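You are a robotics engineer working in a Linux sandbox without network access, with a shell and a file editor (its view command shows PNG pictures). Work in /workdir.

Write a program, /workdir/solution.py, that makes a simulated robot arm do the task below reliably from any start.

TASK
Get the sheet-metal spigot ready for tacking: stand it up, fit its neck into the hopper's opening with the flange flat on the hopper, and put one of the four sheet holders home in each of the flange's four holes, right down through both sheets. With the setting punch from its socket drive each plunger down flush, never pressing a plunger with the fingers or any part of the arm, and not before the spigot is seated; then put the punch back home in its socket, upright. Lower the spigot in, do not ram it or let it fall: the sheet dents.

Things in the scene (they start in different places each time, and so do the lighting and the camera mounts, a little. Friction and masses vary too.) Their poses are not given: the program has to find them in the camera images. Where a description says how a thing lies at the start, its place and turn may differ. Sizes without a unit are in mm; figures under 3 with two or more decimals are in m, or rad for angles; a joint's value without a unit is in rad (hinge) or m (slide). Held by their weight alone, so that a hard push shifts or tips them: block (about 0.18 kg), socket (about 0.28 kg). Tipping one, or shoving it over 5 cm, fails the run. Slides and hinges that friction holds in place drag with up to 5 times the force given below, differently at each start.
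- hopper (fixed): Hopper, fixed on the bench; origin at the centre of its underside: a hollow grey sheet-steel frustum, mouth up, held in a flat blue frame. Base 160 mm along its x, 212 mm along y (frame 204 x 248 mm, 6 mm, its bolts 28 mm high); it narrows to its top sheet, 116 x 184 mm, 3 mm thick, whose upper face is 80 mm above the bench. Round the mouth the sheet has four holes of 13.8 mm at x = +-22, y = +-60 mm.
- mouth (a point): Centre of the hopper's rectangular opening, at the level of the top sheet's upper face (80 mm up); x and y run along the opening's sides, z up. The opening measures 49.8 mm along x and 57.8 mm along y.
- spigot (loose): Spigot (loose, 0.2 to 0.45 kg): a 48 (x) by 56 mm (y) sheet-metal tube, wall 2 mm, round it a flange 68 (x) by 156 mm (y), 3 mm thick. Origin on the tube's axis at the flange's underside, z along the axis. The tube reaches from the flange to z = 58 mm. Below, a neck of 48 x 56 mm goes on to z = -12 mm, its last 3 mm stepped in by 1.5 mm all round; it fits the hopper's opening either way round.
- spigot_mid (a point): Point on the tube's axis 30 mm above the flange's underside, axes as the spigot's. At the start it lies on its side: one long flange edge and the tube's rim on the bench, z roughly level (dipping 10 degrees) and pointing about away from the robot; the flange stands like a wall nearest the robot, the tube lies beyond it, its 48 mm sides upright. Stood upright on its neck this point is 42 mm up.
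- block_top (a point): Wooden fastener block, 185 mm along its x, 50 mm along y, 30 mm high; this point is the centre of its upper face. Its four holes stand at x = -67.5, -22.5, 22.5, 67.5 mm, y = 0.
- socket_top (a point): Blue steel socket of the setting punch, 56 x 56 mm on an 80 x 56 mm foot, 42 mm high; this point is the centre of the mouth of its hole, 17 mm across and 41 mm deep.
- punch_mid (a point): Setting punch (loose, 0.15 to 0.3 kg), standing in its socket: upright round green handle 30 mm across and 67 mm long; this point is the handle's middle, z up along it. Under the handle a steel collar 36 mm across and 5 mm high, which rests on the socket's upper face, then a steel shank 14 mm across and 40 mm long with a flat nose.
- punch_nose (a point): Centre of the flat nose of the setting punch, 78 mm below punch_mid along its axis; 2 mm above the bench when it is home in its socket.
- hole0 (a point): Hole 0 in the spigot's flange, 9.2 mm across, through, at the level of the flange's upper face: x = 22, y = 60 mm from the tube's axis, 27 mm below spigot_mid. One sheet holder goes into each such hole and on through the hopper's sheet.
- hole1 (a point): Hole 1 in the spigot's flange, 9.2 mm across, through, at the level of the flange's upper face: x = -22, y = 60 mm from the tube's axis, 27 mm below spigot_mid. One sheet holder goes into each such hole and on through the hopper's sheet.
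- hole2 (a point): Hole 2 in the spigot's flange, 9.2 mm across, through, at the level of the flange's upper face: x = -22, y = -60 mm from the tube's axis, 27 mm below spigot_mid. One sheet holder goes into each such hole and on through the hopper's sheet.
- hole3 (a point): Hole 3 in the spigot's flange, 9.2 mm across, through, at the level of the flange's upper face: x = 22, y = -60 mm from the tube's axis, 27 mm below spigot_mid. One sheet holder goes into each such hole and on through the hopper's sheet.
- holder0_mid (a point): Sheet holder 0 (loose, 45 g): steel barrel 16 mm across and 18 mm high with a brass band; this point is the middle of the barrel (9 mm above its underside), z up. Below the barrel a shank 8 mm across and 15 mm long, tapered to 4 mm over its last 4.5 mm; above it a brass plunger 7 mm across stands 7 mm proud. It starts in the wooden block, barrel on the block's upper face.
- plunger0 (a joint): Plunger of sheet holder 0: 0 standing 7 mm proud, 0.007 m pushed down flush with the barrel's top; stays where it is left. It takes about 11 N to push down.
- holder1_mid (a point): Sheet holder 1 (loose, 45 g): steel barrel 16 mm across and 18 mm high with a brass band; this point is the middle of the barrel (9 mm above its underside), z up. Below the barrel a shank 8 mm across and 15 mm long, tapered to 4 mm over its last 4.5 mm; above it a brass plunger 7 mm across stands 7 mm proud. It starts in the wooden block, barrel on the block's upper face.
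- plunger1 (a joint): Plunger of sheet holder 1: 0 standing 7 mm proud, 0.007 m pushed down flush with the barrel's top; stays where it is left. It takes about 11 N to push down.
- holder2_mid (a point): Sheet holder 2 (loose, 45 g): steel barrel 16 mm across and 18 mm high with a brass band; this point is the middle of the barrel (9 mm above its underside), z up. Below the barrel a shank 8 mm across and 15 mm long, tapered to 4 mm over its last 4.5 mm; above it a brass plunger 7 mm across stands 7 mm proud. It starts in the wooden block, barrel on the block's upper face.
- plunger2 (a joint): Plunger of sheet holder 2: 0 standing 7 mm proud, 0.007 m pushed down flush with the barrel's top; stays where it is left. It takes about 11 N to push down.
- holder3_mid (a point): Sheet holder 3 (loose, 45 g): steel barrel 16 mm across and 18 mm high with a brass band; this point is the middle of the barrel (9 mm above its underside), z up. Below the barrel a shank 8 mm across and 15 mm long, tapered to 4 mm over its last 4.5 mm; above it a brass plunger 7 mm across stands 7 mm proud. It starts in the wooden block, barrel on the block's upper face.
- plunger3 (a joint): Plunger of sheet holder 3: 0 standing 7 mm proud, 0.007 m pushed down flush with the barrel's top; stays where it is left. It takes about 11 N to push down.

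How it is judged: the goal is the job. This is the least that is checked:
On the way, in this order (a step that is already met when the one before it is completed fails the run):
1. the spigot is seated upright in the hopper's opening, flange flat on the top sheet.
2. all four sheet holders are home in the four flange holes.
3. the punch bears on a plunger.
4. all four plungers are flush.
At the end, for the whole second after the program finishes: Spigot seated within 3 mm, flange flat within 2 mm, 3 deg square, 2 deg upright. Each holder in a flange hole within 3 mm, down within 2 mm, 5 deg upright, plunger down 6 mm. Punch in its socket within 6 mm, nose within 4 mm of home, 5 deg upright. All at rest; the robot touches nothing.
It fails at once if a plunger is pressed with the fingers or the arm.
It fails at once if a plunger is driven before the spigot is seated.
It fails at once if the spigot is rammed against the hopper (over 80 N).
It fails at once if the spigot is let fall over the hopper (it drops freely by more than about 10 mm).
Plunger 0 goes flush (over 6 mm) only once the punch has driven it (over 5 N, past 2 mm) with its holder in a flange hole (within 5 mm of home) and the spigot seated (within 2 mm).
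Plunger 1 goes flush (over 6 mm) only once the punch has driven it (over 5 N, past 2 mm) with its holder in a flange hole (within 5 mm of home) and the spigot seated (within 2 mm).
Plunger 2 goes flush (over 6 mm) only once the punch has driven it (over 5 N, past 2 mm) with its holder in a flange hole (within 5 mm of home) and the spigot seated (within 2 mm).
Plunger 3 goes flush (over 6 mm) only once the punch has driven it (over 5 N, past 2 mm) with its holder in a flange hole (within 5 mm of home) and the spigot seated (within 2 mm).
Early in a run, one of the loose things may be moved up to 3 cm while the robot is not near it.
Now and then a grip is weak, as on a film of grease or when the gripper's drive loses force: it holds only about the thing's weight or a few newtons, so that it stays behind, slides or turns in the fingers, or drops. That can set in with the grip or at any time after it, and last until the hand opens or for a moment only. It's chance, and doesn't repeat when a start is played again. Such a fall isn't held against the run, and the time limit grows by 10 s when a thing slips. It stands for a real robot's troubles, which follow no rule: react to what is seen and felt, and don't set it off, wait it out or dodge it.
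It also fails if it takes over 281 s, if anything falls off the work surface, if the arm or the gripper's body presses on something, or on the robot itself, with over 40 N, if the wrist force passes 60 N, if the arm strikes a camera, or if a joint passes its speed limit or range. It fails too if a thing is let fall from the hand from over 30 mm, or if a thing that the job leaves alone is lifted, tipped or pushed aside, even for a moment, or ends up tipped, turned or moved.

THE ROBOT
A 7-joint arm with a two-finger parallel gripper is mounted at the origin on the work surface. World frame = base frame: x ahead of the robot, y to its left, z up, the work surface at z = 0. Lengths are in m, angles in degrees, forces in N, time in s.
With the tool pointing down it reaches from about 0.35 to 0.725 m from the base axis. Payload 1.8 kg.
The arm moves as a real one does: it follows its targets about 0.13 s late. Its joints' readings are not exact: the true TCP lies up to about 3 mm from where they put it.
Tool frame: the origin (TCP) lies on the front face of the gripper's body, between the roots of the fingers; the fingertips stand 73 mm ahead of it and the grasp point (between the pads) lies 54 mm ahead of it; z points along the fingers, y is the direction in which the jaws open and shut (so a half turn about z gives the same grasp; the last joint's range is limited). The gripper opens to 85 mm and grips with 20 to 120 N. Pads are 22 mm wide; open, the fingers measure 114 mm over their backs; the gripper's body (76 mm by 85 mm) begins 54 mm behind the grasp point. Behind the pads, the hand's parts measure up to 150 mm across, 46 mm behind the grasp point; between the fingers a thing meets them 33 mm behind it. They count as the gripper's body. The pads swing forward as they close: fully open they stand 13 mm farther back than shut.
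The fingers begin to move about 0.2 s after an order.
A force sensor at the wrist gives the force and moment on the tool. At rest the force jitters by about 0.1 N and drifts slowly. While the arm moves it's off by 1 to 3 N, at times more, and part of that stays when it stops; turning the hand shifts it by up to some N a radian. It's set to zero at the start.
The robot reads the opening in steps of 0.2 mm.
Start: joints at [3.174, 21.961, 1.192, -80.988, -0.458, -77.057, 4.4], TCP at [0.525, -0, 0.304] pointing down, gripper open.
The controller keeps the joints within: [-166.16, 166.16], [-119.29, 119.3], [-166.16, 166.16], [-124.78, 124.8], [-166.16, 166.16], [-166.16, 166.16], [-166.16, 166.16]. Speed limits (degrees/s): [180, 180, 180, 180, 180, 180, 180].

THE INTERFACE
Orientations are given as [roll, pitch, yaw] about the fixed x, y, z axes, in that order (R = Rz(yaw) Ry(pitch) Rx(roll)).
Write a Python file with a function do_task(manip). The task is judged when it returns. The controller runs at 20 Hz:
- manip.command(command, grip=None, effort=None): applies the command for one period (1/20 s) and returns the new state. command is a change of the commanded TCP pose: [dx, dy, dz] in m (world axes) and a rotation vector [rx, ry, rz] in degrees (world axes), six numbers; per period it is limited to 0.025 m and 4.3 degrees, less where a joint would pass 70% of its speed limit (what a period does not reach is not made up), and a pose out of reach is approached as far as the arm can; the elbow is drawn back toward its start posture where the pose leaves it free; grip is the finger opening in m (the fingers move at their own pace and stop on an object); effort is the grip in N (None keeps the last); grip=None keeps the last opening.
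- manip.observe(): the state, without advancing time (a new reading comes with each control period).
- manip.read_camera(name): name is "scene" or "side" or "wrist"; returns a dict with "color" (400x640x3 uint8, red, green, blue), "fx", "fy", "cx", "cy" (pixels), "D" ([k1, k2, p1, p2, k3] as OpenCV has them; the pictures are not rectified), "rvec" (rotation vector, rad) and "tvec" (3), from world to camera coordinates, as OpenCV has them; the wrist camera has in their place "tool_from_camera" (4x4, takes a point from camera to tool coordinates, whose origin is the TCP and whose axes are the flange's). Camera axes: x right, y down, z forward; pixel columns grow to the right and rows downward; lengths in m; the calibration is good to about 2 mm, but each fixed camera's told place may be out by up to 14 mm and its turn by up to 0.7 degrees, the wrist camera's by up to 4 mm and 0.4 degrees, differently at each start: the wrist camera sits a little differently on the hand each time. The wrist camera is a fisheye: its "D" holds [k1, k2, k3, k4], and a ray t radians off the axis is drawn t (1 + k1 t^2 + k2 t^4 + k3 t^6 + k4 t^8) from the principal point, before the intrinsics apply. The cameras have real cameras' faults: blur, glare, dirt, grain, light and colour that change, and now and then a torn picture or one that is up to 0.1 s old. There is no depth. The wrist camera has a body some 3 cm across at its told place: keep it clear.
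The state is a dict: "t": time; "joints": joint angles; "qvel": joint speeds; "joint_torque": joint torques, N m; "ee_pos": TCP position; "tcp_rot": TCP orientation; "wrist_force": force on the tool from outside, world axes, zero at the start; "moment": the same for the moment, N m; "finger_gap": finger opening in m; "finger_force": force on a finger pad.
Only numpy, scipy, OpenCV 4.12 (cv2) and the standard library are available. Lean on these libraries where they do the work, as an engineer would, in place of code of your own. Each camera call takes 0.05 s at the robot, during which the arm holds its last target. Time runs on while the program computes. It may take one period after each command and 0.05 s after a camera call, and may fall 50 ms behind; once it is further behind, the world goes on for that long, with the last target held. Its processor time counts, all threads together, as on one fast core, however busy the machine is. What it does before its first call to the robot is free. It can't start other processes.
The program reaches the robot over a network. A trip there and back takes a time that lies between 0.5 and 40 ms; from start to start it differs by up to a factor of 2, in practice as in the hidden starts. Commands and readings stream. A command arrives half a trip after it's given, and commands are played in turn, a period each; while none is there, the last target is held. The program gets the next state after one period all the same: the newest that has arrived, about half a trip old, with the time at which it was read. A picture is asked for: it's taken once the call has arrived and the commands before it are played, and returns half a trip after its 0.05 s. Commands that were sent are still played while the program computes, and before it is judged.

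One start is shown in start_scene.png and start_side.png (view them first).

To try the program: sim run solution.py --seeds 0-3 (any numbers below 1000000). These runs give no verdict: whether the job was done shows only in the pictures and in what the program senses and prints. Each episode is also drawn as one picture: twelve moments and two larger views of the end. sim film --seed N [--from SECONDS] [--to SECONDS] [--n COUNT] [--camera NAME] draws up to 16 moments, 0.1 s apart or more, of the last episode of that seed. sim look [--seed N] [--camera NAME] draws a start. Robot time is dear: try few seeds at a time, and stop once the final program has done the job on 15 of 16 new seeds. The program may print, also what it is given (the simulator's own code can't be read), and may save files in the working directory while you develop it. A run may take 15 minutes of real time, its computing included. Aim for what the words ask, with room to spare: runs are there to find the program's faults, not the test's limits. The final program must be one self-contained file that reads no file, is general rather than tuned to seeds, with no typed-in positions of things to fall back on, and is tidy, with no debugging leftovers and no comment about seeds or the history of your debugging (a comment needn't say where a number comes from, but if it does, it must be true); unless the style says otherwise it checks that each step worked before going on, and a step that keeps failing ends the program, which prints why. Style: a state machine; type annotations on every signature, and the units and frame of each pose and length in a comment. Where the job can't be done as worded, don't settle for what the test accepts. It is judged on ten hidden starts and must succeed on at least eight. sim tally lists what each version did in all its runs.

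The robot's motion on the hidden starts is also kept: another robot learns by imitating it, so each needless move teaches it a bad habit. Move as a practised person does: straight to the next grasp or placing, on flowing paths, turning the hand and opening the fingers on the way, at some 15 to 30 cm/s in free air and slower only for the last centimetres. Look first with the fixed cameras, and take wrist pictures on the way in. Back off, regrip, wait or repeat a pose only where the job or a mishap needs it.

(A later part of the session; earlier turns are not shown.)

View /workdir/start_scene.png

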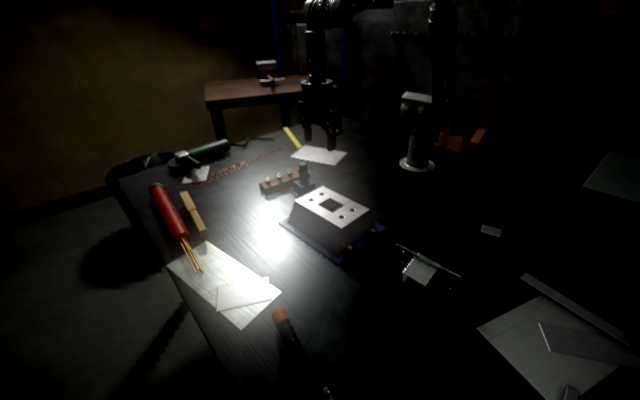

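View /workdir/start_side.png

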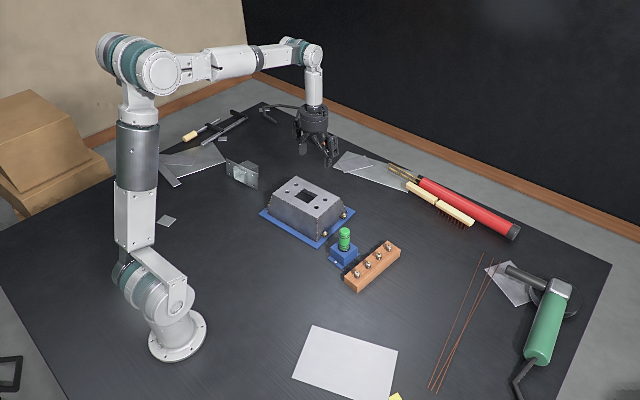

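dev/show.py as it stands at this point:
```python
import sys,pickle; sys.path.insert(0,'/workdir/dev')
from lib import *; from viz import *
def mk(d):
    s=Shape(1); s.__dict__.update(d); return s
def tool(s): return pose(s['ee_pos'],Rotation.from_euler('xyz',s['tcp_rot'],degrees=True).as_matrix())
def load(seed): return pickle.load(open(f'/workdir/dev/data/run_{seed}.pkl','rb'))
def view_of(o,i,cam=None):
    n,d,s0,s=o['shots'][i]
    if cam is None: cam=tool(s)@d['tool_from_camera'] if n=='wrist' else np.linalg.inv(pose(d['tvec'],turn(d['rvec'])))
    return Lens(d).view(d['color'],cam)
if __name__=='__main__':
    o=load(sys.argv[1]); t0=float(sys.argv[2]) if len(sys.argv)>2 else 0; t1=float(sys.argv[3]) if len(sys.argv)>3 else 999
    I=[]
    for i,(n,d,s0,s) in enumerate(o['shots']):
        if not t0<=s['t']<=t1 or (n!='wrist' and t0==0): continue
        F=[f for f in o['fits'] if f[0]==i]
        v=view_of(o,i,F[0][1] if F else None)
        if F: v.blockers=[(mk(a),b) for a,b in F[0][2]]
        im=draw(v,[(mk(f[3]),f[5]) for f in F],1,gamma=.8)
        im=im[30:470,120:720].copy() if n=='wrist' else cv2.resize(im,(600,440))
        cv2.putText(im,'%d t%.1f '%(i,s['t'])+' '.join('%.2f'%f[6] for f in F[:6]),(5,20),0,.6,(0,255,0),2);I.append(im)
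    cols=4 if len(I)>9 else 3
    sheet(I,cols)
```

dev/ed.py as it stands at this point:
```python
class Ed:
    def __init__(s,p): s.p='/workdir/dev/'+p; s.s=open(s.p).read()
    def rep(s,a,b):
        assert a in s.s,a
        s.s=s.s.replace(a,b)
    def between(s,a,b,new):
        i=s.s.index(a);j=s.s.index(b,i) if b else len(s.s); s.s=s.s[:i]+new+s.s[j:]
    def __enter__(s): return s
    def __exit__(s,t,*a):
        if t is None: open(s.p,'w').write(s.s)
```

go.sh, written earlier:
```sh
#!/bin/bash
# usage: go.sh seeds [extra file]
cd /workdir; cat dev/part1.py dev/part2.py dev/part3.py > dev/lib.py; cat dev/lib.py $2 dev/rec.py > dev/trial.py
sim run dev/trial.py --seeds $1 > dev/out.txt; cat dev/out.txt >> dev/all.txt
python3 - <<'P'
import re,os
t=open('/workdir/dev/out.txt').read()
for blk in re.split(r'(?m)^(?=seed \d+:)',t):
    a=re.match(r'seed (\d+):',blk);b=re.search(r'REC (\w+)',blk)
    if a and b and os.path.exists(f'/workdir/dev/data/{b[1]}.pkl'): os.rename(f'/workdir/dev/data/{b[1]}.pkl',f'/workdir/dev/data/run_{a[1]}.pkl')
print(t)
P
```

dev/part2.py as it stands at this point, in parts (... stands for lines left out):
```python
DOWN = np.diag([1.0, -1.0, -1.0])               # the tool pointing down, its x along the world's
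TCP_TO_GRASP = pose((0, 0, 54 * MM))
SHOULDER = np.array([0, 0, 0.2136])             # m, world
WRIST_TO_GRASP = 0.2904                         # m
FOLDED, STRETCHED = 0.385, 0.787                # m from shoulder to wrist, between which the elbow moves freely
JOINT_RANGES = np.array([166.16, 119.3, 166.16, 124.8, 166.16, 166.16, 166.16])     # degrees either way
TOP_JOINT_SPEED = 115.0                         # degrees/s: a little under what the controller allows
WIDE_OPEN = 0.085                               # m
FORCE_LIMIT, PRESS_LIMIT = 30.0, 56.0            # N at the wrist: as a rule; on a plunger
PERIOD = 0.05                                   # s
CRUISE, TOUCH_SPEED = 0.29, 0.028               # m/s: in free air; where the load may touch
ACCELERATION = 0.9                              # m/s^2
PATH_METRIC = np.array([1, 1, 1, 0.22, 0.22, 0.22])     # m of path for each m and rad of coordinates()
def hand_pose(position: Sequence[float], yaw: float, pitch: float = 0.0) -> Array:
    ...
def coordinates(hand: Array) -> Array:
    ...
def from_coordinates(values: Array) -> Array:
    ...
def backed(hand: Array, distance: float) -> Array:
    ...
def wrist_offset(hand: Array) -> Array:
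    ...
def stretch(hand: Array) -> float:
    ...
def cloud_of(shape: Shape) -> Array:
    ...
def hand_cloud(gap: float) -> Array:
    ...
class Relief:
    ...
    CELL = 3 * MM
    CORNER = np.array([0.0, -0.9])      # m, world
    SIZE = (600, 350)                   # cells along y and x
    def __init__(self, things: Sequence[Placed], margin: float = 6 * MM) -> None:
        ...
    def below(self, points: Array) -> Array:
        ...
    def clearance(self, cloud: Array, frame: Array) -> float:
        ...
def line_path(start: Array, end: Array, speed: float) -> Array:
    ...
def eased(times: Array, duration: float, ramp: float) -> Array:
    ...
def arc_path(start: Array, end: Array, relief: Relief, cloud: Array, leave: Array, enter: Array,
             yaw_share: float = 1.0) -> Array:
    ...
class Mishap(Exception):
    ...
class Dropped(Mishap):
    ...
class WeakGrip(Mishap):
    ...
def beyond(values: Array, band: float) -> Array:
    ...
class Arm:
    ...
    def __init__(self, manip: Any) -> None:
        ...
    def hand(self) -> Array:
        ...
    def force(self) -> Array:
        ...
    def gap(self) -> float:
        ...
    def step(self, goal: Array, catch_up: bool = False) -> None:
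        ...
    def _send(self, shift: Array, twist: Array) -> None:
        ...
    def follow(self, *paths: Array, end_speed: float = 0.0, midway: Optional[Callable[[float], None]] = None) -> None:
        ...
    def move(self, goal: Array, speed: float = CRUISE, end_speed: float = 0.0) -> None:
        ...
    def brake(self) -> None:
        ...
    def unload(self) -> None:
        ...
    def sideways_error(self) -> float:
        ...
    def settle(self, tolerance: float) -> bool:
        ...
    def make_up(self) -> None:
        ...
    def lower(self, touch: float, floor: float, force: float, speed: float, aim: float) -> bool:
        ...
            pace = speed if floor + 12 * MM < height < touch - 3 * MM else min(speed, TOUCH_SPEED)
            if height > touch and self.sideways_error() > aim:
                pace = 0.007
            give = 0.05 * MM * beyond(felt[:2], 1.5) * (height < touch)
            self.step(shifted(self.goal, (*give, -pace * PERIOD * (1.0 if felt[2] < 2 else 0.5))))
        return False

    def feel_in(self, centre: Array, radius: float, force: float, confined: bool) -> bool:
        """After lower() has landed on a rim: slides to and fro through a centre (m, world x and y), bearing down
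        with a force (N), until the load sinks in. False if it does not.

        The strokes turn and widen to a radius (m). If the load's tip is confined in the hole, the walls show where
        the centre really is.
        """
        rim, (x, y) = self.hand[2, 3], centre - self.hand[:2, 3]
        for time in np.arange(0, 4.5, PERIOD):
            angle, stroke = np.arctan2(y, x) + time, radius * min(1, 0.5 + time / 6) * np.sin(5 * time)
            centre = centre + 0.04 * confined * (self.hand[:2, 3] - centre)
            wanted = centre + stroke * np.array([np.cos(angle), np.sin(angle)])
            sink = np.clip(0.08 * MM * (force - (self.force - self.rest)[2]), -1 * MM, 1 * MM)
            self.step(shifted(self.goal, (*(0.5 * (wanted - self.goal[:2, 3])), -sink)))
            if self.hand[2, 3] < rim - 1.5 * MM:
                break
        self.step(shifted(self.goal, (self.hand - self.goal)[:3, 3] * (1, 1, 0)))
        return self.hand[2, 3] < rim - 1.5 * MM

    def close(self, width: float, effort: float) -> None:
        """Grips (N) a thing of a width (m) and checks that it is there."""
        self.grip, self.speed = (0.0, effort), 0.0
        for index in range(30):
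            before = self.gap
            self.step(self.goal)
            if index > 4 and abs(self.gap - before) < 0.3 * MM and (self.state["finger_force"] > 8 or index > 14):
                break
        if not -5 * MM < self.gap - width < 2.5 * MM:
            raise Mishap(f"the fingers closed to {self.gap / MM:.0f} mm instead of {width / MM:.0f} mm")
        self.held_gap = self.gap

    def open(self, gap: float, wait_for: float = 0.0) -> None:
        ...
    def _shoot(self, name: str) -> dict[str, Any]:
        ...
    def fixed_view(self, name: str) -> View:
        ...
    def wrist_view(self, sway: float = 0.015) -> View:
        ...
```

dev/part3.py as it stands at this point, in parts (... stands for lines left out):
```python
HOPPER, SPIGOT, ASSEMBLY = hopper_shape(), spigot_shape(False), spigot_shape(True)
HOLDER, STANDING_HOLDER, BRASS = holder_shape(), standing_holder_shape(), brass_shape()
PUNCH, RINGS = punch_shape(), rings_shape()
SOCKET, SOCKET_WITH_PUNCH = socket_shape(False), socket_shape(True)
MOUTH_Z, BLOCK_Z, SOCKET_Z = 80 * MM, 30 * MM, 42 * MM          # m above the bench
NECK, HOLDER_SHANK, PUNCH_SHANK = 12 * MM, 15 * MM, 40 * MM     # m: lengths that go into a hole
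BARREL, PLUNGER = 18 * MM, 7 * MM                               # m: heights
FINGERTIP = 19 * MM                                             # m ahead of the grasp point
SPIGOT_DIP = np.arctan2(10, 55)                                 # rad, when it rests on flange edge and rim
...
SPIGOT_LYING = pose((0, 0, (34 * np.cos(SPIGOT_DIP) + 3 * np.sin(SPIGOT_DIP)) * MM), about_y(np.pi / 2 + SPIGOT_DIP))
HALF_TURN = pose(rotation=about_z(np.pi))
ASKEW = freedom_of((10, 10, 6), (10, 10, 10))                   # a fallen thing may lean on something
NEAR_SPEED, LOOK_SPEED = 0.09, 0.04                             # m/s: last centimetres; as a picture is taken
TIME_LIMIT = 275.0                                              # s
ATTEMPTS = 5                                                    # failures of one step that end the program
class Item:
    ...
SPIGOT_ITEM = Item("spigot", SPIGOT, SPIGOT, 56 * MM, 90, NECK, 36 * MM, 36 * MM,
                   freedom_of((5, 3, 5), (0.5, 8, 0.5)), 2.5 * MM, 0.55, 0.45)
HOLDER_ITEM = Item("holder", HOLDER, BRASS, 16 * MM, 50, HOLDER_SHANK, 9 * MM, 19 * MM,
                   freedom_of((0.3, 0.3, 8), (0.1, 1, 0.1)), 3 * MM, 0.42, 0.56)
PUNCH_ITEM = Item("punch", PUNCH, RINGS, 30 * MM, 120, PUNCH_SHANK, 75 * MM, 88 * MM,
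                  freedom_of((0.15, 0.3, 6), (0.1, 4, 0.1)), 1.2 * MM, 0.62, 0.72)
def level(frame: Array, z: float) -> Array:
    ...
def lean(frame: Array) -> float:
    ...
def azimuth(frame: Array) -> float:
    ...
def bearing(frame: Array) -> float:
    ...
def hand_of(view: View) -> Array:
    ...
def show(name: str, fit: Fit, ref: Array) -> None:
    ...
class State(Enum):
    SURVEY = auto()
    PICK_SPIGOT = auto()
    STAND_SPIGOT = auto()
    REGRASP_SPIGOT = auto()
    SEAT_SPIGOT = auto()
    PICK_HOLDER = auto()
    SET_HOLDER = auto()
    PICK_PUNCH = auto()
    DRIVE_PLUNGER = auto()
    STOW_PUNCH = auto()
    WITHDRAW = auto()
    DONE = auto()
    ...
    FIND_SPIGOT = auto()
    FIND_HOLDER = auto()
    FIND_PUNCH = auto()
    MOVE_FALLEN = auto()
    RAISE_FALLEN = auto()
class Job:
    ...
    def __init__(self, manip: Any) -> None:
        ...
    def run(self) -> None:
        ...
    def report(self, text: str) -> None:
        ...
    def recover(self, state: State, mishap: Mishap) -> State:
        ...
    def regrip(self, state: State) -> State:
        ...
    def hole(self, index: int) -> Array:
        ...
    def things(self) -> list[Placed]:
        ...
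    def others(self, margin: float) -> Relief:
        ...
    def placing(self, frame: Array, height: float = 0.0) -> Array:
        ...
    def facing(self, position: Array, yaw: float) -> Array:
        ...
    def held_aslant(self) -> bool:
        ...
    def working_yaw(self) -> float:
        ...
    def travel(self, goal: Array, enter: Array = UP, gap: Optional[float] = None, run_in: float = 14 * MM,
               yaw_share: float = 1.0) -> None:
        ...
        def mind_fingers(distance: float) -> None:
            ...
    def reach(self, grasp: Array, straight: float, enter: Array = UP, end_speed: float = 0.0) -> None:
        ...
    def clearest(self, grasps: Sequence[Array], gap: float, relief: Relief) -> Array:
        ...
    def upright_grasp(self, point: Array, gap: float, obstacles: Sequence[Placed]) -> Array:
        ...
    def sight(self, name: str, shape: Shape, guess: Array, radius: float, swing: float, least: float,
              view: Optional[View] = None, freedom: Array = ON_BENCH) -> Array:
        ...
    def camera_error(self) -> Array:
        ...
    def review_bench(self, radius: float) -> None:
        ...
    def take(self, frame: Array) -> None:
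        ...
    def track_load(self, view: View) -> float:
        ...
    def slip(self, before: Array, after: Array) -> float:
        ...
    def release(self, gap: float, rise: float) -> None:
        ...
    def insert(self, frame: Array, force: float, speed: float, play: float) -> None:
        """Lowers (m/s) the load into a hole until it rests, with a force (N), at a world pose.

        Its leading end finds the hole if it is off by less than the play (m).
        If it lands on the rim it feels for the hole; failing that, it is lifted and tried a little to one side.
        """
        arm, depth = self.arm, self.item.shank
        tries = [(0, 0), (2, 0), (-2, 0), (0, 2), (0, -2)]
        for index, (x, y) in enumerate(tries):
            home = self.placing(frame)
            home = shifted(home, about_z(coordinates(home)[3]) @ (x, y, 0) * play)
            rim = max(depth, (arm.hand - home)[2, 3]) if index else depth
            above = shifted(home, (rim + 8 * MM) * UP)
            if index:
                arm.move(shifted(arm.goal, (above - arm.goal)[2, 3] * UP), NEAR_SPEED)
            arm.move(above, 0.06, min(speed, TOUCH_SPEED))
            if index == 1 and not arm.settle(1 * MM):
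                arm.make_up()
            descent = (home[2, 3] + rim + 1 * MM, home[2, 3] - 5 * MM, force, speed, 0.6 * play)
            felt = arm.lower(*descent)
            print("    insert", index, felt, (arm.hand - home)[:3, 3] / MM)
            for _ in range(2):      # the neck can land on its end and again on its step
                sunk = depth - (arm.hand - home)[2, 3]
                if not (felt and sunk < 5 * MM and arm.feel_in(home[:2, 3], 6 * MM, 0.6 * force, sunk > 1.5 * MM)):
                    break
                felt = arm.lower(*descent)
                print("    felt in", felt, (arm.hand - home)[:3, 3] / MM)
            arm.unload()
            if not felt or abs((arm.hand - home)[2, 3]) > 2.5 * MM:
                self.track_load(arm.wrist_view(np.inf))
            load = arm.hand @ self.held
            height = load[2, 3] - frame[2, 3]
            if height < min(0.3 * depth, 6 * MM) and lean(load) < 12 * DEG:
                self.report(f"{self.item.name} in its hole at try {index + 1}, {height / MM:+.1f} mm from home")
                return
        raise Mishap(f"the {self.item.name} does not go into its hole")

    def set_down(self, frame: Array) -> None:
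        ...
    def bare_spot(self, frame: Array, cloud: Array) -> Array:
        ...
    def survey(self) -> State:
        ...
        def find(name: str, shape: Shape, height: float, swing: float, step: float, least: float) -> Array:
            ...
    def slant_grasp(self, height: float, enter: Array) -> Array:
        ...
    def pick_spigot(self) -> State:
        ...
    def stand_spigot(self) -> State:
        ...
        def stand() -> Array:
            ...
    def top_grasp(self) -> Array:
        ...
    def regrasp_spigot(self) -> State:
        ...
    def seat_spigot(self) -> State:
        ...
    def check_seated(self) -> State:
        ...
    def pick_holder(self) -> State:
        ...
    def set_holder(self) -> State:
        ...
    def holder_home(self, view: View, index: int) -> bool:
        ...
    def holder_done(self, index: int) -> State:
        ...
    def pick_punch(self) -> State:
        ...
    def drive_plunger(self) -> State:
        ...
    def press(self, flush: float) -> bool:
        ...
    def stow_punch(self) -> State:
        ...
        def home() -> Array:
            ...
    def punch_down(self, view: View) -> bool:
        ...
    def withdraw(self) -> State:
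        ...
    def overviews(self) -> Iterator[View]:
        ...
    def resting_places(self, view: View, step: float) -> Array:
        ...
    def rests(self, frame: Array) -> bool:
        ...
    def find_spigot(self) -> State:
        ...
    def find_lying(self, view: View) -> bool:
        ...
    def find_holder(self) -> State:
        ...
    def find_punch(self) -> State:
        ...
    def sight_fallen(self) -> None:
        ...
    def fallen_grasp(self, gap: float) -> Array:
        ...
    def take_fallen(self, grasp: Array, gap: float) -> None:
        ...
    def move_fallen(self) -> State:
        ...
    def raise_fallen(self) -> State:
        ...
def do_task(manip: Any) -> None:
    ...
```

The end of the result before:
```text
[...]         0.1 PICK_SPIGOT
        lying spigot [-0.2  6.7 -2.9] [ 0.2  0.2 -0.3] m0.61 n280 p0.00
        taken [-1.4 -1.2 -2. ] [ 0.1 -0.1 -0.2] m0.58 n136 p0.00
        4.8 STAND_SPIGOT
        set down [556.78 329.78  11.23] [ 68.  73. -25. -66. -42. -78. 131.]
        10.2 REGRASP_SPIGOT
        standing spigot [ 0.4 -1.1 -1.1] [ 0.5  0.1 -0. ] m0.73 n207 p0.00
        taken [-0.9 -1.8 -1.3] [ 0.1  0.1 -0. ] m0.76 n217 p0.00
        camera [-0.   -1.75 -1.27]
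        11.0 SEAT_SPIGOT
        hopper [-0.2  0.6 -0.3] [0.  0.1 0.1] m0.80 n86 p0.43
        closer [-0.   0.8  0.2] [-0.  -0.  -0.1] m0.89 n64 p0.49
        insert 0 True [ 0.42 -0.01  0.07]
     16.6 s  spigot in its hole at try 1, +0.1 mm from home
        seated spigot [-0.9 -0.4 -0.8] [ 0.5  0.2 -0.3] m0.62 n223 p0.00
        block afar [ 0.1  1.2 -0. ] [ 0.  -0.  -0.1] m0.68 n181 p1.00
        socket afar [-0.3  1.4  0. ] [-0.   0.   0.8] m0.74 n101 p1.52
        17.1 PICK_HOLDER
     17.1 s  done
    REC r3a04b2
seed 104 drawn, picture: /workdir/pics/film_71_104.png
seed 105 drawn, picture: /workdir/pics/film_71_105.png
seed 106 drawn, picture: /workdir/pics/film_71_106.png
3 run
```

```bash
cd /workdir; cat > dev/seat_off.py <<'P'

Job.pick_holder=lambda self: State.DONE
_ins=Job.insert
def _ins2(self,frame,*a):
    k=int(self.hopper[0,3]*1e3)//7%4
    off=[(3.2,0,0),(0,-3.5,0),(-2.5,2.5,0),(2.5,3,0)][k]; print("    OFFSET",off)
    _ins(self,shifted(frame,np.array(off)*MM),*a)
Job.insert=_ins2
P
bash dev/go.sh 105-106 dev/seat_off.py | cut -c1-170 | grep "seed\|OFFSET\|insert\|felt\| s  \|peaks"; bash dev/go.sh 5 dev/seat_off.py | cut -c1-170 | grep "seed\|OFFSET\|insert\|felt\| s  \|peaks"
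```

```text
seed 105: ran (65.73 s, 1.18 s of it while the program computed)
  peaks (forces smoothed over 0.04 s; joint_speed as a share of its limit): {'wrist_N': 12.01, 'joint_speed': 0.58}
        OFFSET (3.2, 0, 0)
        insert 0 True [ 0.71  0.07 11.53]
        felt in True [-5.17 -1.22  8.59]
        insert 1 True [ 0.49 -0.25 11.53]
        insert 2 True [ 0.45 -0.19  8.48]
        insert 3 True [ 0.45  0.54 11.49]
        felt in True [-3.45  1.14  8.6 ]
        insert 4 True [ 0.79 -0.85 11.54]
        felt in True [-2.82  0.03  8.61]
     54.5 s  SEAT_SPIGOT: the spigot does not go into its hole
        OFFSET (3.2, 0, 0)
        insert 0 True [ 0.41 -0.35 11.52]
        felt in True [-3.86 -2.29  8.58]
        felt in True [-1.93 -0.82 -0.35]
     63.6 s  spigot in its hole at try 1, -0.4 mm from home
     64.3 s  done
seed 106: ran (34.98 s, 1.07 s of it while the program computed)
  peaks (forces smoothed over 0.04 s; joint_speed as a share of its limit): {'wrist_N': 13.98, 'joint_speed': 0.47}
        OFFSET (-2.5, 2.5, 0)
        insert 0 True [ 0.5   1.75 12.03]
        insert 1 True [ 0.3  -0.06  9.06]
        insert 2 True [ 0.49 -0.05 12.03]
        felt in True [ 5.18 -3.88  8.8 ]
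        felt in True [ 5.2  -1.58  0.07]
     32.8 s  spigot in its hole at try 3, +0.0 mm from home
     33.6 s  done
seed 105 drawn, picture: /workdir/pics/film_73_105.png
seed 106 drawn, picture: /workdir/pics/film_73_106.png
seed 5: ran (23.2 s, 1.05 s of it while the program computed)
  peaks (forces smoothed over 0.04 s; joint_speed as a share of its limit): {'wrist_N': 12.41, 'joint_speed': 0.54}
        OFFSET (0, -3.5, 0)
        insert 0 True [ 0.75 -0.89 11.45]
        felt in True [1.93 1.85 8.53]
        felt in True [ 0.75  2.63 -0.36]
     21.0 s  spigot in its hole at try 1, -0.4 mm from home
     21.8 s  done
seed 5 drawn, picture: /workdir/pics/film_74_5.png
```

```bash
cd /workdir/dev; cat > tr2.py <<'P'
from show import *
np.set_printoptions(suppress=True,precision=1,linewidth=200)
o=load(sys.argv[1]);t0,t1=float(sys.argv[2]),float(sys.argv[3]);k=int(sys.argv[4])
end=(tool(o['log'][-1][2])@TCP_TO_GRASP)[:3,3]
for (c,g,s),G in list(zip(o['log'],o['goals']))[::k]:
    if t0<=s['t']<=t1:
        H=tool(s)@TCP_TO_GRASP
        print('%.2f'%s['t'],(H[:3,3]-end)/MM,(G[:3,3]-end)/MM,'yaw %.1f'%(coordinates(H)[3]/DEG),s['wrist_force'])
P
python3 tr2.py 105 16 30 2
```

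```text
16.03 [ 0.9  4.9 18.3] [ 2.3  6.8 18.9] yaw 0.6 [ 0.4 -0.3 -3.4]
16.13 [ 2.6  5.2 18.2] [ 2.3  6.8 18.2] yaw 0.6 [ 0.2 -0.1 -3.4]
16.23 [ 2.7  5.9 17.9] [ 2.3  6.8 17.5] yaw 0.6 [-0.3 -0.1 -3.3]
16.33 [ 2.5  6.6 17.4] [ 2.3  6.8 16.8] yaw 0.7 [ 0.1  0.1 -3.5]
16.43 [ 2.4  6.8 17. ] [ 2.3  6.8 14.8] yaw 0.7 [-0.   0.1 -3.2]
16.53 [ 2.5  6.8 16.2] [ 2.3  6.8 12.8] yaw 0.7 [ 0.1  0.3 -3.3]
16.63 [ 3.2  6.8 15.1] [ 2.3  6.8 11.4] yaw 0.7 [-0.1  0.1 -3.5]
16.73 [ 3.6  6.7 13.3] [ 2.3  6.8 10.7] yaw 0.7 [ 0.4  0.5 -3.6]
16.83 [ 3.   7.  11.8] [2.3 6.8 9.4] yaw 0.7 [ 0.2  0.2 -3.4]
16.93 [ 3.   6.9 11.5] [2.3 6.8 7.4] yaw 0.8 [-0.2  0.2  0.6]
17.03 [ 3.3  6.9 11.4] [2.3 6.8 7.1] yaw 0.8 [-1.3  0.2  6.1]
17.13 [ 3.7  7.  11.4] [1.3 6.7 8.1] yaw 0.9 [-1.4 -0.2  7.8]
17.23 [ 3.6  6.9 11.3] [0.2 6.3 9.3] yaw 0.9 [-1.   0.2 10.2]
17.33 [ 3.5  6.9 11.2] [-0.5  5.8 10.8] yaw 1.0 [-0.8 -0.   9.8]
17.43 [ 3.5  6.9 11.3] [-0.5  5.5 12.2] yaw 1.0 [-0.7 -0.1  7.5]
17.53 [ 3.4  6.9 11.3] [ 0.1  5.6 13.1] yaw 0.9 [0.9 0.3 5.5]
17.63 [ 2.6  7.  11.3] [ 1.3  6.2 13.9] yaw 0.3 [1.  0.3 5.6]
17.73 [ 1.4  7.3 11.4] [ 2.5  7.2 14.5] yaw 0.4 [ 1.8 -0.2 -1.4]
17.83 [-1.9  9.1 10.7] [ 3.6  8.5 14. ] yaw 0.3 [-2.1  0.6 -4.1]
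17.93 [ 2.5  8.  12.5] [ 4.1  9.6 13.2] yaw 0.5 [ 0.6 -0.3 -3.4]
18.03 [ 3.3  8.9 12.5] [ 4.1 10.1 12.6] yaw 0.5 [-0.2  0.2 -3.5]
18.13 [ 3.4  9.4 12.1] [ 3.6  9.8 11.9] yaw 0.6 [-0.1 -0.2 -3.6]
18.23 [ 3.5 10.1 12.1] [ 2.9  8.7 11.2] yaw 0.7 [-0.1 -0.1 -3.3]
18.33 [ 4.3 10.4 12.1] [ 2.4  6.9 10.5] yaw 0.8 [-0.2 -0.  -3.4]
18.43 [ 4.9 10.  11.5] [2.1 4.9 9.8] yaw 1.0 [-0.1 -0.  -1. ]
18.53 [ 4.8  9.5 11.4] [2.3 3.3 9.8] yaw 1.3 [-0.5  1.6  4.1]
18.63 [ 4.8  7.6 11.3] [ 2.6  2.6 10.4] yaw 1.5 [0.3 1.9 5.7]
18.73 [ 4.7  5.5 11.3] [ 3.   2.9 11.1] yaw 1.4 [0.4 1.6 5.5]
18.83 [ 4.7  5.3 11.3] [ 3.   4.2 11.9] yaw 1.4 [1.4 1.6 4.7]
18.93 [ 3.9  5.2 11.4] [ 2.4  6.2 12.5] yaw 1.2 [1.6 1.6 4.8]
19.03 [ 3.3  5.1 11.4] [ 1.4  8.2 13.2] yaw 1.0 [1.8 1.4 3.1]
19.13 [ 2.2  4.9 11.6] [ 0.2  9.8 13.4] yaw 0.8 [ 0.9 -0.3 -0.5]
19.23 [ 0.1  5.3 11.4] [-0.8 10.5 13.1] yaw 0.7 [ 0.3 -0.6 -1.9]
19.33 [-2.4  8.2 10.1] [-1.1 10.2 12.6] yaw 0.5 [ 0.4  0.7 -4.2]
19.43 [-2.1  8.1 10.9] [-0.5  9.2 11.8] yaw 0.7 [ 0.3 -0.9 -3.2]
19.53 [-1.6  9.6 10.9] [ 1.1  7.8 11.1] yaw 0.7 [ 0.  -0.1 -4. ]
19.63 [-1.5  9.9 11.1] [ 3.2  6.5 10.4] yaw 0.7 [-0.2 -0.5 -4. ]
19.73 [ 0.4  9.9 12.1] [5.5 5.6 9.7] yaw 0.6 [-0.   1.  -3.3]
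19.83 [ 4.5  7.3 11.6] [7.1 5.5 9. ] yaw 0.7 [-0.1  0.4 -1.7]
19.93 [ 6.8  5.2 11.5] [7.6 5.8 8.7] yaw 0.9 [-0.2  0.4  0.2]
20.03 [ 7.1  5.2 11.5] [6.8 6.4 8.7] yaw 0.8 [-1.2  0.8  3.1]
20.13 [ 7.3  5.3 11.5] [4.7 6.8 9.1] yaw 0.9 [-1.1  0.2  3.4]
20.23 [ 7.5  5.1 11.4] [1.9 6.7 9.7] yaw 0.8 [-1.   0.7  9. ]
20.33 [ 7.2  5.3 11.3] [-0.6  6.1 10.9] yaw 0.7 [-0.5 -0.5  7. ]
20.43 [ 5.4  5.2 11.2] [-2.4  5.3 11.9] yaw 0.1 [1.4 0.  4.8]
20.53 [ 2.1  5.3 11.3] [-2.9  4.6 12.5] yaw 0.3 [1.  0.6 3.7]
20.63 [-2.7  6.6  8.6] [-2.1  4.4 12.5] yaw 0.6 [-1.2  0.4  0.4]
20.73 [-2.3  5.9  8.8] [-2.7  6.6 11.5] yaw 0.8 [ 0.4 -0.4 -4. ]
20.83 [-2.9  5.7  9.2] [-2.7  6.6  9.5] yaw 0.6 [ 1.2  0.  -3.5]
20.93 [-2.9  5.5  8.8] [-2.7  6.6  7.5] yaw 0.6 [ 0.9  0.  -3.5]
21.03 [-2.9  5.6  8.6] [-2.7  6.6  5.5] yaw 0.6 [0.2 0.1 0.6]
21.13 [-2.9  5.6  8.5] [-2.7  6.6  4.5] yaw 0.6 [0.4 0.  4.3]
21.23 [-2.9  5.7  8.5] [1.1 6.8 5.3] yaw 0.6 [-0.8  0.3  6.7]
21.33 [-2.5  5.6  8.5] [2.8 7.2 6. ] yaw 0.6 [-1.2  0.3  2.9]
21.43 [0.  5.3 8.5] [3.6 7.8 6.4] yaw 0.5 [-1.   0.8  2.9]
21.53 [0.6 5.4 8.4] [3.9 8.1 6.8] yaw 0.6 [-5.5  0.3  6.5]
21.63 [0.8 5.4 8.4] [3.5 8.1 7.8] yaw 0.6 [-6.2  0.2  6.3]
21.73 [0.8 5.4 8.4] [2.6 7.6 8.6] yaw 0.6 [-5.3  0.2  5.3]
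21.83 [0.8 5.4 8.4] [1.4 6.5 9.3] yaw 0.6 [-5.1  0.2  5.3]
21.93 [0.8 5.4 8.4] [ 0.3  5.1 10. ] yaw 0.6 [-5.   0.1  4.6]
22.03 [0.6 5.4 8.5] [-0.3  3.7 10.5] yaw 0.7 [-2.7 -0.1  2.4]
22.13 [0.7 5.2 8.6] [-0.5  2.8 10.7] yaw 0.8 [-0.3 -0.3  0.3]
22.23 [0.7 5.1 8.7] [-0.2  2.6 10.6] yaw 0.8 [ 0.4  0.5 -1.1]
22.33 [0.6 5.1 8.7] [ 0.3  3.4 10.2] yaw 0.8 [ 0.4  0.2 -1.7]
22.43 [0.6 5.  8.7] [0.7 4.9 9.8] yaw 0.8 [ 0.4  0.4 -1.6]
22.53 [0.6 5.  8.7] [0.8 6.8 9.4] yaw 0.7 [ 0.3  0.6 -1.8]
22.63 [0.6 5.2 8.7] [0.6 8.5 9. ] yaw 0.7 [ 0.1  0.  -3.1]
22.73 [0.5 6.4 8.7] [0.1 9.7 8.4] yaw 0.6 [ 0.1  0.  -3.1]
22.83 [0.6 7.5 8.7] [-0.3  9.9  7.7] yaw 0.6 [-0.3  0.2 -3. ]
22.93 [0.7 8.2 8.6] [-0.4  9.1  7.3] yaw 0.7 [-0.4 -0.2 -0.8]
23.03 [0.7 8.2 8.5] [0.1 7.7 7.1] yaw 0.7 [-0.3 -0.2  0.4]
23.13 [0.7 8.2 8.5] [1.1 5.9 7. ] yaw 0.7 [-0.3 -0.1  0.6]
23.23 [0.7 8.1 8.5] [2.5 4.3 7. ] yaw 0.9 [0.2 0.1 0.7]
23.33 [0.8 8.  8.6] [3.8 3.4 6.9] yaw 0.9 [-0.3  0.2  0.2]
23.43 [1.3 6.4 8.6] [4.5 3.4 6.9] yaw 1.4 [-0.7  0.8  1.8]
23.53 [2.  5.  8.6] [4.3 4.1 7.2] yaw 0.6 [-4.1  1.4  5.2]
23.63 [2.1 5.1 8.7] [3.2 5.2 8. ] yaw 0.6 [-5.3  1.3  6. ]
23.73 [2.1 5.1 8.7] [1.2 6.2 8.8] yaw 0.6 [-5.2  1.4  6.1]
23.83 [2.  5.1 8.6] [-1.2  6.9  9.7] yaw 0.6 [-2.8  1.   4.8]
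23.93 [1.7 5.2 8.5] [-3.2  7.  10.2] yaw 0.6 [-0.1  0.5  2.1]
24.03 [-0.2  5.3  8.5] [-4.2  6.7 10.3] yaw 0.8 [0.6 0.3 0.2]
24.13 [-2.9  5.7  8.6] [-4.1  6.1 10.1] yaw 1.0 [-0.6 -0.1  0.2]
24.23 [-3.1  5.6  8.7] [-2.7  5.8  9.9] yaw 0.6 [ 1.9 -0.1 -1.8]
24.33 [-3.1  5.6  8.7] [-0.5  5.9  9.5] yaw 0.6 [ 2.4 -0.2 -2. ]
24.43 [-3.   5.8  9.6] [1.9 6.6 8.9] yaw 0.6 [ 1.  -0.1 -3.5]
24.53 [-2.3  5.6  9.6] [3.8 7.6 8.2] yaw 0.6 [ 0.4 -0.  -3.7]
24.63 [1.  5.8 8.8] [4.6 8.6 7.5] yaw 0.6 [ 0.3  0.  -3.7]
24.73 [2.1 6.  8.7] [4.4 9.  6.9] yaw 0.6 [-3.2 -0.1  1. ]
24.83 [2.2 6.  8.7] [3.3 8.5 7.1] yaw 0.6 [-5.   0.3  3.3]
24.93 [2.2 5.9 8.7] [1.6 7.2 7.5] yaw 0.6 [-6.6  0.4  4.2]
25.03 [2.1 6.  8.6] [-0.2  5.1  8.2] yaw 0.6 [-6.7  0.4  7. ]
25.13 [1.9 6.  8.6] [-1.3  2.9  9.1] yaw 0.6 [-4.   0.2  4.6]
25.23 [1.7 5.8 8.5] [-1.7  1.3  9.6] yaw 0.8 [-1.4  0.5  2.6]
25.33 [1.4 5.8 8.5] [-1.4  0.7  9.8] yaw 1.1 [ 0.  -0.4  0.6]
25.43 [1.2 5.1 8.7] [-0.6  1.4  9.8] yaw 1.0 [-0.1  0.4  0.7]
25.53 [1.  5.  8.7] [0.2 3.3 9.8] yaw 0.9 [1.1 1.3 0.9]
25.63 [-0.1  5.1  8.7] [0.7 5.9 9.9] yaw 1.2 [1.  1.4 0.7]
25.73 [-0.7  5.1  8.7] [-0.1  5.1  9.9] yaw 1.0 [ 0.8  0.8 -0.5]
25.90 [-0.8  5.   8.7] [-0.1  5.1 11.5] yaw 0.8 [ 1.   1.1 -0.9]
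26.00 [-1.5  5.   8.9] [-0.1  5.1 16.1] yaw 0.6 [ 0.4  0.7 -3.9]
26.10 [-1.8  5.  11.1] [-0.1  5.1 19.5] yaw 0.6 [ 0.   1.  -4.1]
26.20 [-0.7  2.2 16.4] [ 0.1  5.2 19.9] yaw 0.6 [-0.1 -0.5 -2.8]
26.30 [-0.3  1.1 18.9] [ 2.   6.  19.9] yaw 0.4 [-0.1  0.2 -3.3]
26.40 [ 0.3 -0.9 21.2] [ 4.1  6.9 19.9] yaw 0.4 [ 0.1 -0.9 -4. ]
26.50 [ 2.5  1.8 23.6] [ 4.1  6.9 19.9] yaw 0.5 [ 0.4 -0.4 -2.7]
26.60 [ 4.8  6.3 22.6] [ 4.1  6.9 19.9] yaw 0.7 [ 0.6  0.1 -3.5]
26.70 [ 4.   9.4 21.6] [ 4.1  6.9 19.9] yaw 1.0 [-0.5  0.  -3.4]
26.80 [ 3.7 10.7 20.5] [ 4.1  6.9 19.9] yaw 1.0 [ 0.1  0.7 -3.7]
26.90 [ 3.8  8.4 20.3] [ 4.1  6.9 19.9] yaw 0.9 [ 0.1  0.1 -3.4]
27.00 [ 3.6  7.  19.9] [ 4.1  6.9 19.9] yaw 0.8 [ 0.  -0.  -3.4]
27.10 [ 3.7  5.9 20. ] [ 4.1  6.9 19.9] yaw 0.6 [ 0.   0.3 -3.6]
27.20 [ 3.8  5.2 20. ] [ 4.1  6.9 19.9] yaw 0.6 [ 0.  -0.1 -3.5]
27.30 [ 3.9  6.  19.9] [ 4.1  6.9 19.9] yaw 0.6 [-0.1  0.3 -3.4]
27.40 [ 4.   6.1 19.9] [ 4.1  6.9 19.6] yaw 0.7 [-0.  -0.1 -3.6]
27.50 [ 4.2  6.2 19.9] [ 4.1  6.9 18.9] yaw 0.7 [-0.1  0.1 -3.5]
27.60 [ 4.5  6.1 19.5] [ 4.1  6.9 18.2] yaw 0.7 [-0.  -0.  -3.5]
27.70 [ 4.9  6.3 19.1] [ 4.1  6.9 17.5] yaw 0.7 [-0.1  0.2 -3.5]
27.80 [ 5.4  6.2 18.8] [ 4.1  6.9 16.8] yaw 0.7 [-0.1  0.1 -3.2]
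27.90 [ 5.8  6.3 18.5] [ 4.1  6.9 16.1] yaw 0.7 [ 0.1  0.2 -3. ]
28.00 [ 5.3  6.3 17.3] [ 4.1  6.9 15.4] yaw 0.7 [-0.2  0.1 -3.4]
28.10 [ 4.7  6.4 16.1] [ 4.1  6.9 14.7] yaw 0.7 [-0.2  0.  -3.5]
28.20 [ 4.5  6.6 15.2] [ 4.1  6.9 14. ] yaw 0.7 [-0.2 -0.4 -3.4]
28.30 [ 4.3  7.  14.3] [ 4.1  6.9 13.3] yaw 0.7 [-0.   0.  -3.2]
28.40 [ 4.3  6.9 13.5] [ 4.1  6.9 11.3] yaw 0.7 [ 0.  -0.  -3.2]
28.50 [ 4.2  6.8 12. ] [4.1 6.9 9.3] yaw 0.7 [ 0.4  0.1 -3.3]
28.60 [ 4.4  6.7 11.5] [4.1 6.9 7.3] yaw 0.9 [-0.4  0.3  1.7]
28.70 [ 5.   6.6 11.4] [4.1 6.9 7.1] yaw 1.1 [-1.4  0.   6.9]
28.80 [ 5.3  6.6 11.3] [3.2 7.2 8.1] yaw 1.1 [-1.5 -0.1  8.4]
28.90 [ 5.3  6.6 11.3] [2.  7.5 9.4] yaw 1.1 [-1.1  0.1 10.8]
29.00 [ 5.2  6.7 11.3] [ 1.2  7.5 11.1] yaw 1.1 [-1.  -0.2  9.9]
29.10 [ 5.1  6.7 11.3] [ 1.   7.2 12.4] yaw 1.1 [-0.1 -0.4  6.9]
29.20 [ 4.8  6.9 11.3] [ 1.6  7.  13.3] yaw 0.3 [ 0.3 -0.1  5.2]
29.30 [ 3.8  6.8 11.3] [ 2.9  6.8 14. ] yaw 0.4 [1.2 0.1 5.1]
29.40 [ 2.5  6.9 11.5] [ 4.5  7.  14.7] yaw 0.5 [ 1.2 -0.3  1.3]
29.50 [ 0.3  8.  11.4] [ 6.   7.5 14.4] yaw 0.5 [-0.1  0.1 -3.7]
29.60 [ 3.1  7.9 12.5] [ 7.1  8.1 13.8] yaw 0.6 [ 0.1  0.4 -3. ]
29.70 [ 6.3  8.1 13.1] [ 7.4  8.6 13.1] yaw 0.6 [ 0.1 -0.  -3.4]
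29.80 [ 6.7  8.5 12.6] [ 6.8  8.6 12.4] yaw 0.6 [ 0.3  0.3 -3.4]
29.90 [ 6.7  8.3 12.5] [ 5.6  8.  11.8] yaw 0.7 [-0.   0.1 -3.4]
30.00 [ 7.2  8.3 12.3] [ 4.2  6.8 11.1] yaw 0.7 [ 0.3  0.2 -3.1]
```

```bash
cd /workdir/dev && python3 - <<'P'
from ed import Ed
with Ed('part2.py') as e:
    e.between("    def feel_in(","    def close(",'''    def rub(self, route: Iterable[Array], force: float) -> bool:
        """After lower() has landed on a rim: slides along a route (m, world x and y for each period), bearing down
        with a force (N), until the load sinks in. False if it does not."""
        rim, depth = self.hand[2, 3], 2 * MM
        for place in route:
            depth += 0.015 * MM * (force - (self.force - self.rest)[2])
            self.step(pose((*(place + self.goal[:2, 3]) / 2, rim - depth), self.goal[:3, :3]))
            if self.hand[2, 3] < rim - 1.5 * MM:
                break
        self.step(shifted(self.goal, (self.hand - self.goal)[:3, 3] * (1, 1, 0)))
        return self.hand[2, 3] < rim - 1.5 * MM

    def rosette(self, centre: Array) -> Iterator[Array]:
        """A route to and fro through a centre (m, world x and y), in strokes that turn and widen."""
        x, y = centre - self.hand[:2, 3]
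        for time in np.arange(0, 4.5, PERIOD):
            angle = np.arctan2(y, x) + time
            yield centre + min(6, 3 + time) * MM * np.sin(4 * time) * np.array([np.cos(angle), np.sin(angle)])

    def wall_to_wall(self, centre: Array, yaw: float) -> Iterator[Array]:
        """A route for a tip that is in a square hole at a yaw (rad), about a centre (m, world x and y): across the
        hole one way, then across it the other way, midway between the walls just found."""
        for axis in about_z(yaw)[:2, [1, 0, 1, 0]].T:
            walls, first = [], np.copysign(1, axis @ (centre - self.hand[:2, 3]))
            for side in (first, -first):
                for _ in range(16):
                    yield centre + axis * (axis @ (self.hand[:2, 3] - centre) + side * 3.5 * MM)
                walls.append(axis @ (self.hand[:2, 3] - centre))
            centre = centre + axis * np.mean(walls)

''')
with Ed('part3.py') as e:
    e.rep('''                if not (felt and sunk < 5 * MM and arm.feel_in(home[:2, 3], 6 * MM, 0.6 * force, sunk > 1.5 * MM)):
''','''                on_step = self.item is SPIGOT_ITEM and sunk > 1.7 * MM
                route = arm.wall_to_wall(home[:2, 3], heading(frame)) if on_step else arm.rosette(home[:2, 3])
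                if not (felt and sunk < 5 * MM and arm.rub(route, 0.6 * force)):
''')
P
cd /workdir; bash dev/go.sh 105-106 dev/seat_off.py | cut -c1-170 | grep "seed\|OFFSET\|insert\|felt\| s  \|peaks\|Error"; bash dev/go.sh 5 dev/seat_off.py | cut -c1-170 | grep "seed\|OFFSET\|insert\|felt\| s  \|peaks\|Error"
```

```text
seed 105: ran (22.86 s, 1.08 s of it while the program computed)
  peaks (forces smoothed over 0.04 s; joint_speed as a share of its limit): {'wrist_N': 9.35, 'joint_speed': 0.58}
        OFFSET (3.2, 0, 0)
        insert 0 True [ 0.77  0.08 11.54]
        felt in True [-3.43 -0.22 -0.37]
     20.9 s  spigot in its hole at try 1, -0.4 mm from home
     21.4 s  done
seed 106: ran (29.99 s, 1.11 s of it while the program computed)
  peaks (forces smoothed over 0.04 s; joint_speed as a share of its limit): {'wrist_N': 10.36, 'joint_speed': 0.47}
        OFFSET (-2.5, 2.5, 0)
        insert 0 True [ 0.33  1.72 12.03]
        felt in True [ 4.53 -4.7   8.97]
        felt in True [ 3.32 -2.62  0.06]
     28.1 s  spigot in its hole at try 1, +0.0 mm from home
     28.6 s  done
seed 105 drawn, picture: /workdir/pics/film_76_105.png
seed 106 drawn, picture: /workdir/pics/film_76_106.png
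seed 5: ran (101.65 s, 1.21 s of it while the program computed)
  peaks (forces smoothed over 0.04 s; joint_speed as a share of its limit): {'wrist_N': 11.49, 'joint_speed': 0.55}
        OFFSET (0, -3.5, 0)
        insert 0 True [ 0.73 -0.98 11.44]
        insert 1 True [ 0.25 -0.26 11.57]
        insert 2 True [ 0.71  0.37 11.36]
        felt in True [3.96 5.38 8.58]
        insert 3 True [ 0.05 -0.15  8.48]
        insert 4 True [ 0.41  0.   11.36]
        felt in True [-1.99  3.35  8.58]
     62.0 s  SEAT_SPIGOT: the spigot does not go into its hole
        OFFSET (0, -3.5, 0)
        insert 0 True [ 0.48  0.39 11.43]
        felt in True [-0.27  1.24  8.58]
        insert 1 True [ 0.16  0.53 11.38]
        insert 2 True [ 0.55  1.04 11.26]
        felt in True [-0.68  1.42  8.58]
        insert 3 True [0.28 0.03 8.45]
        felt in True [-0.3   2.6  -0.34]
     99.7 s  spigot in its hole at try 4, -0.4 mm from home
    100.2 s  done
seed 5 drawn, picture: /workdir/pics/film_77_5.png
```

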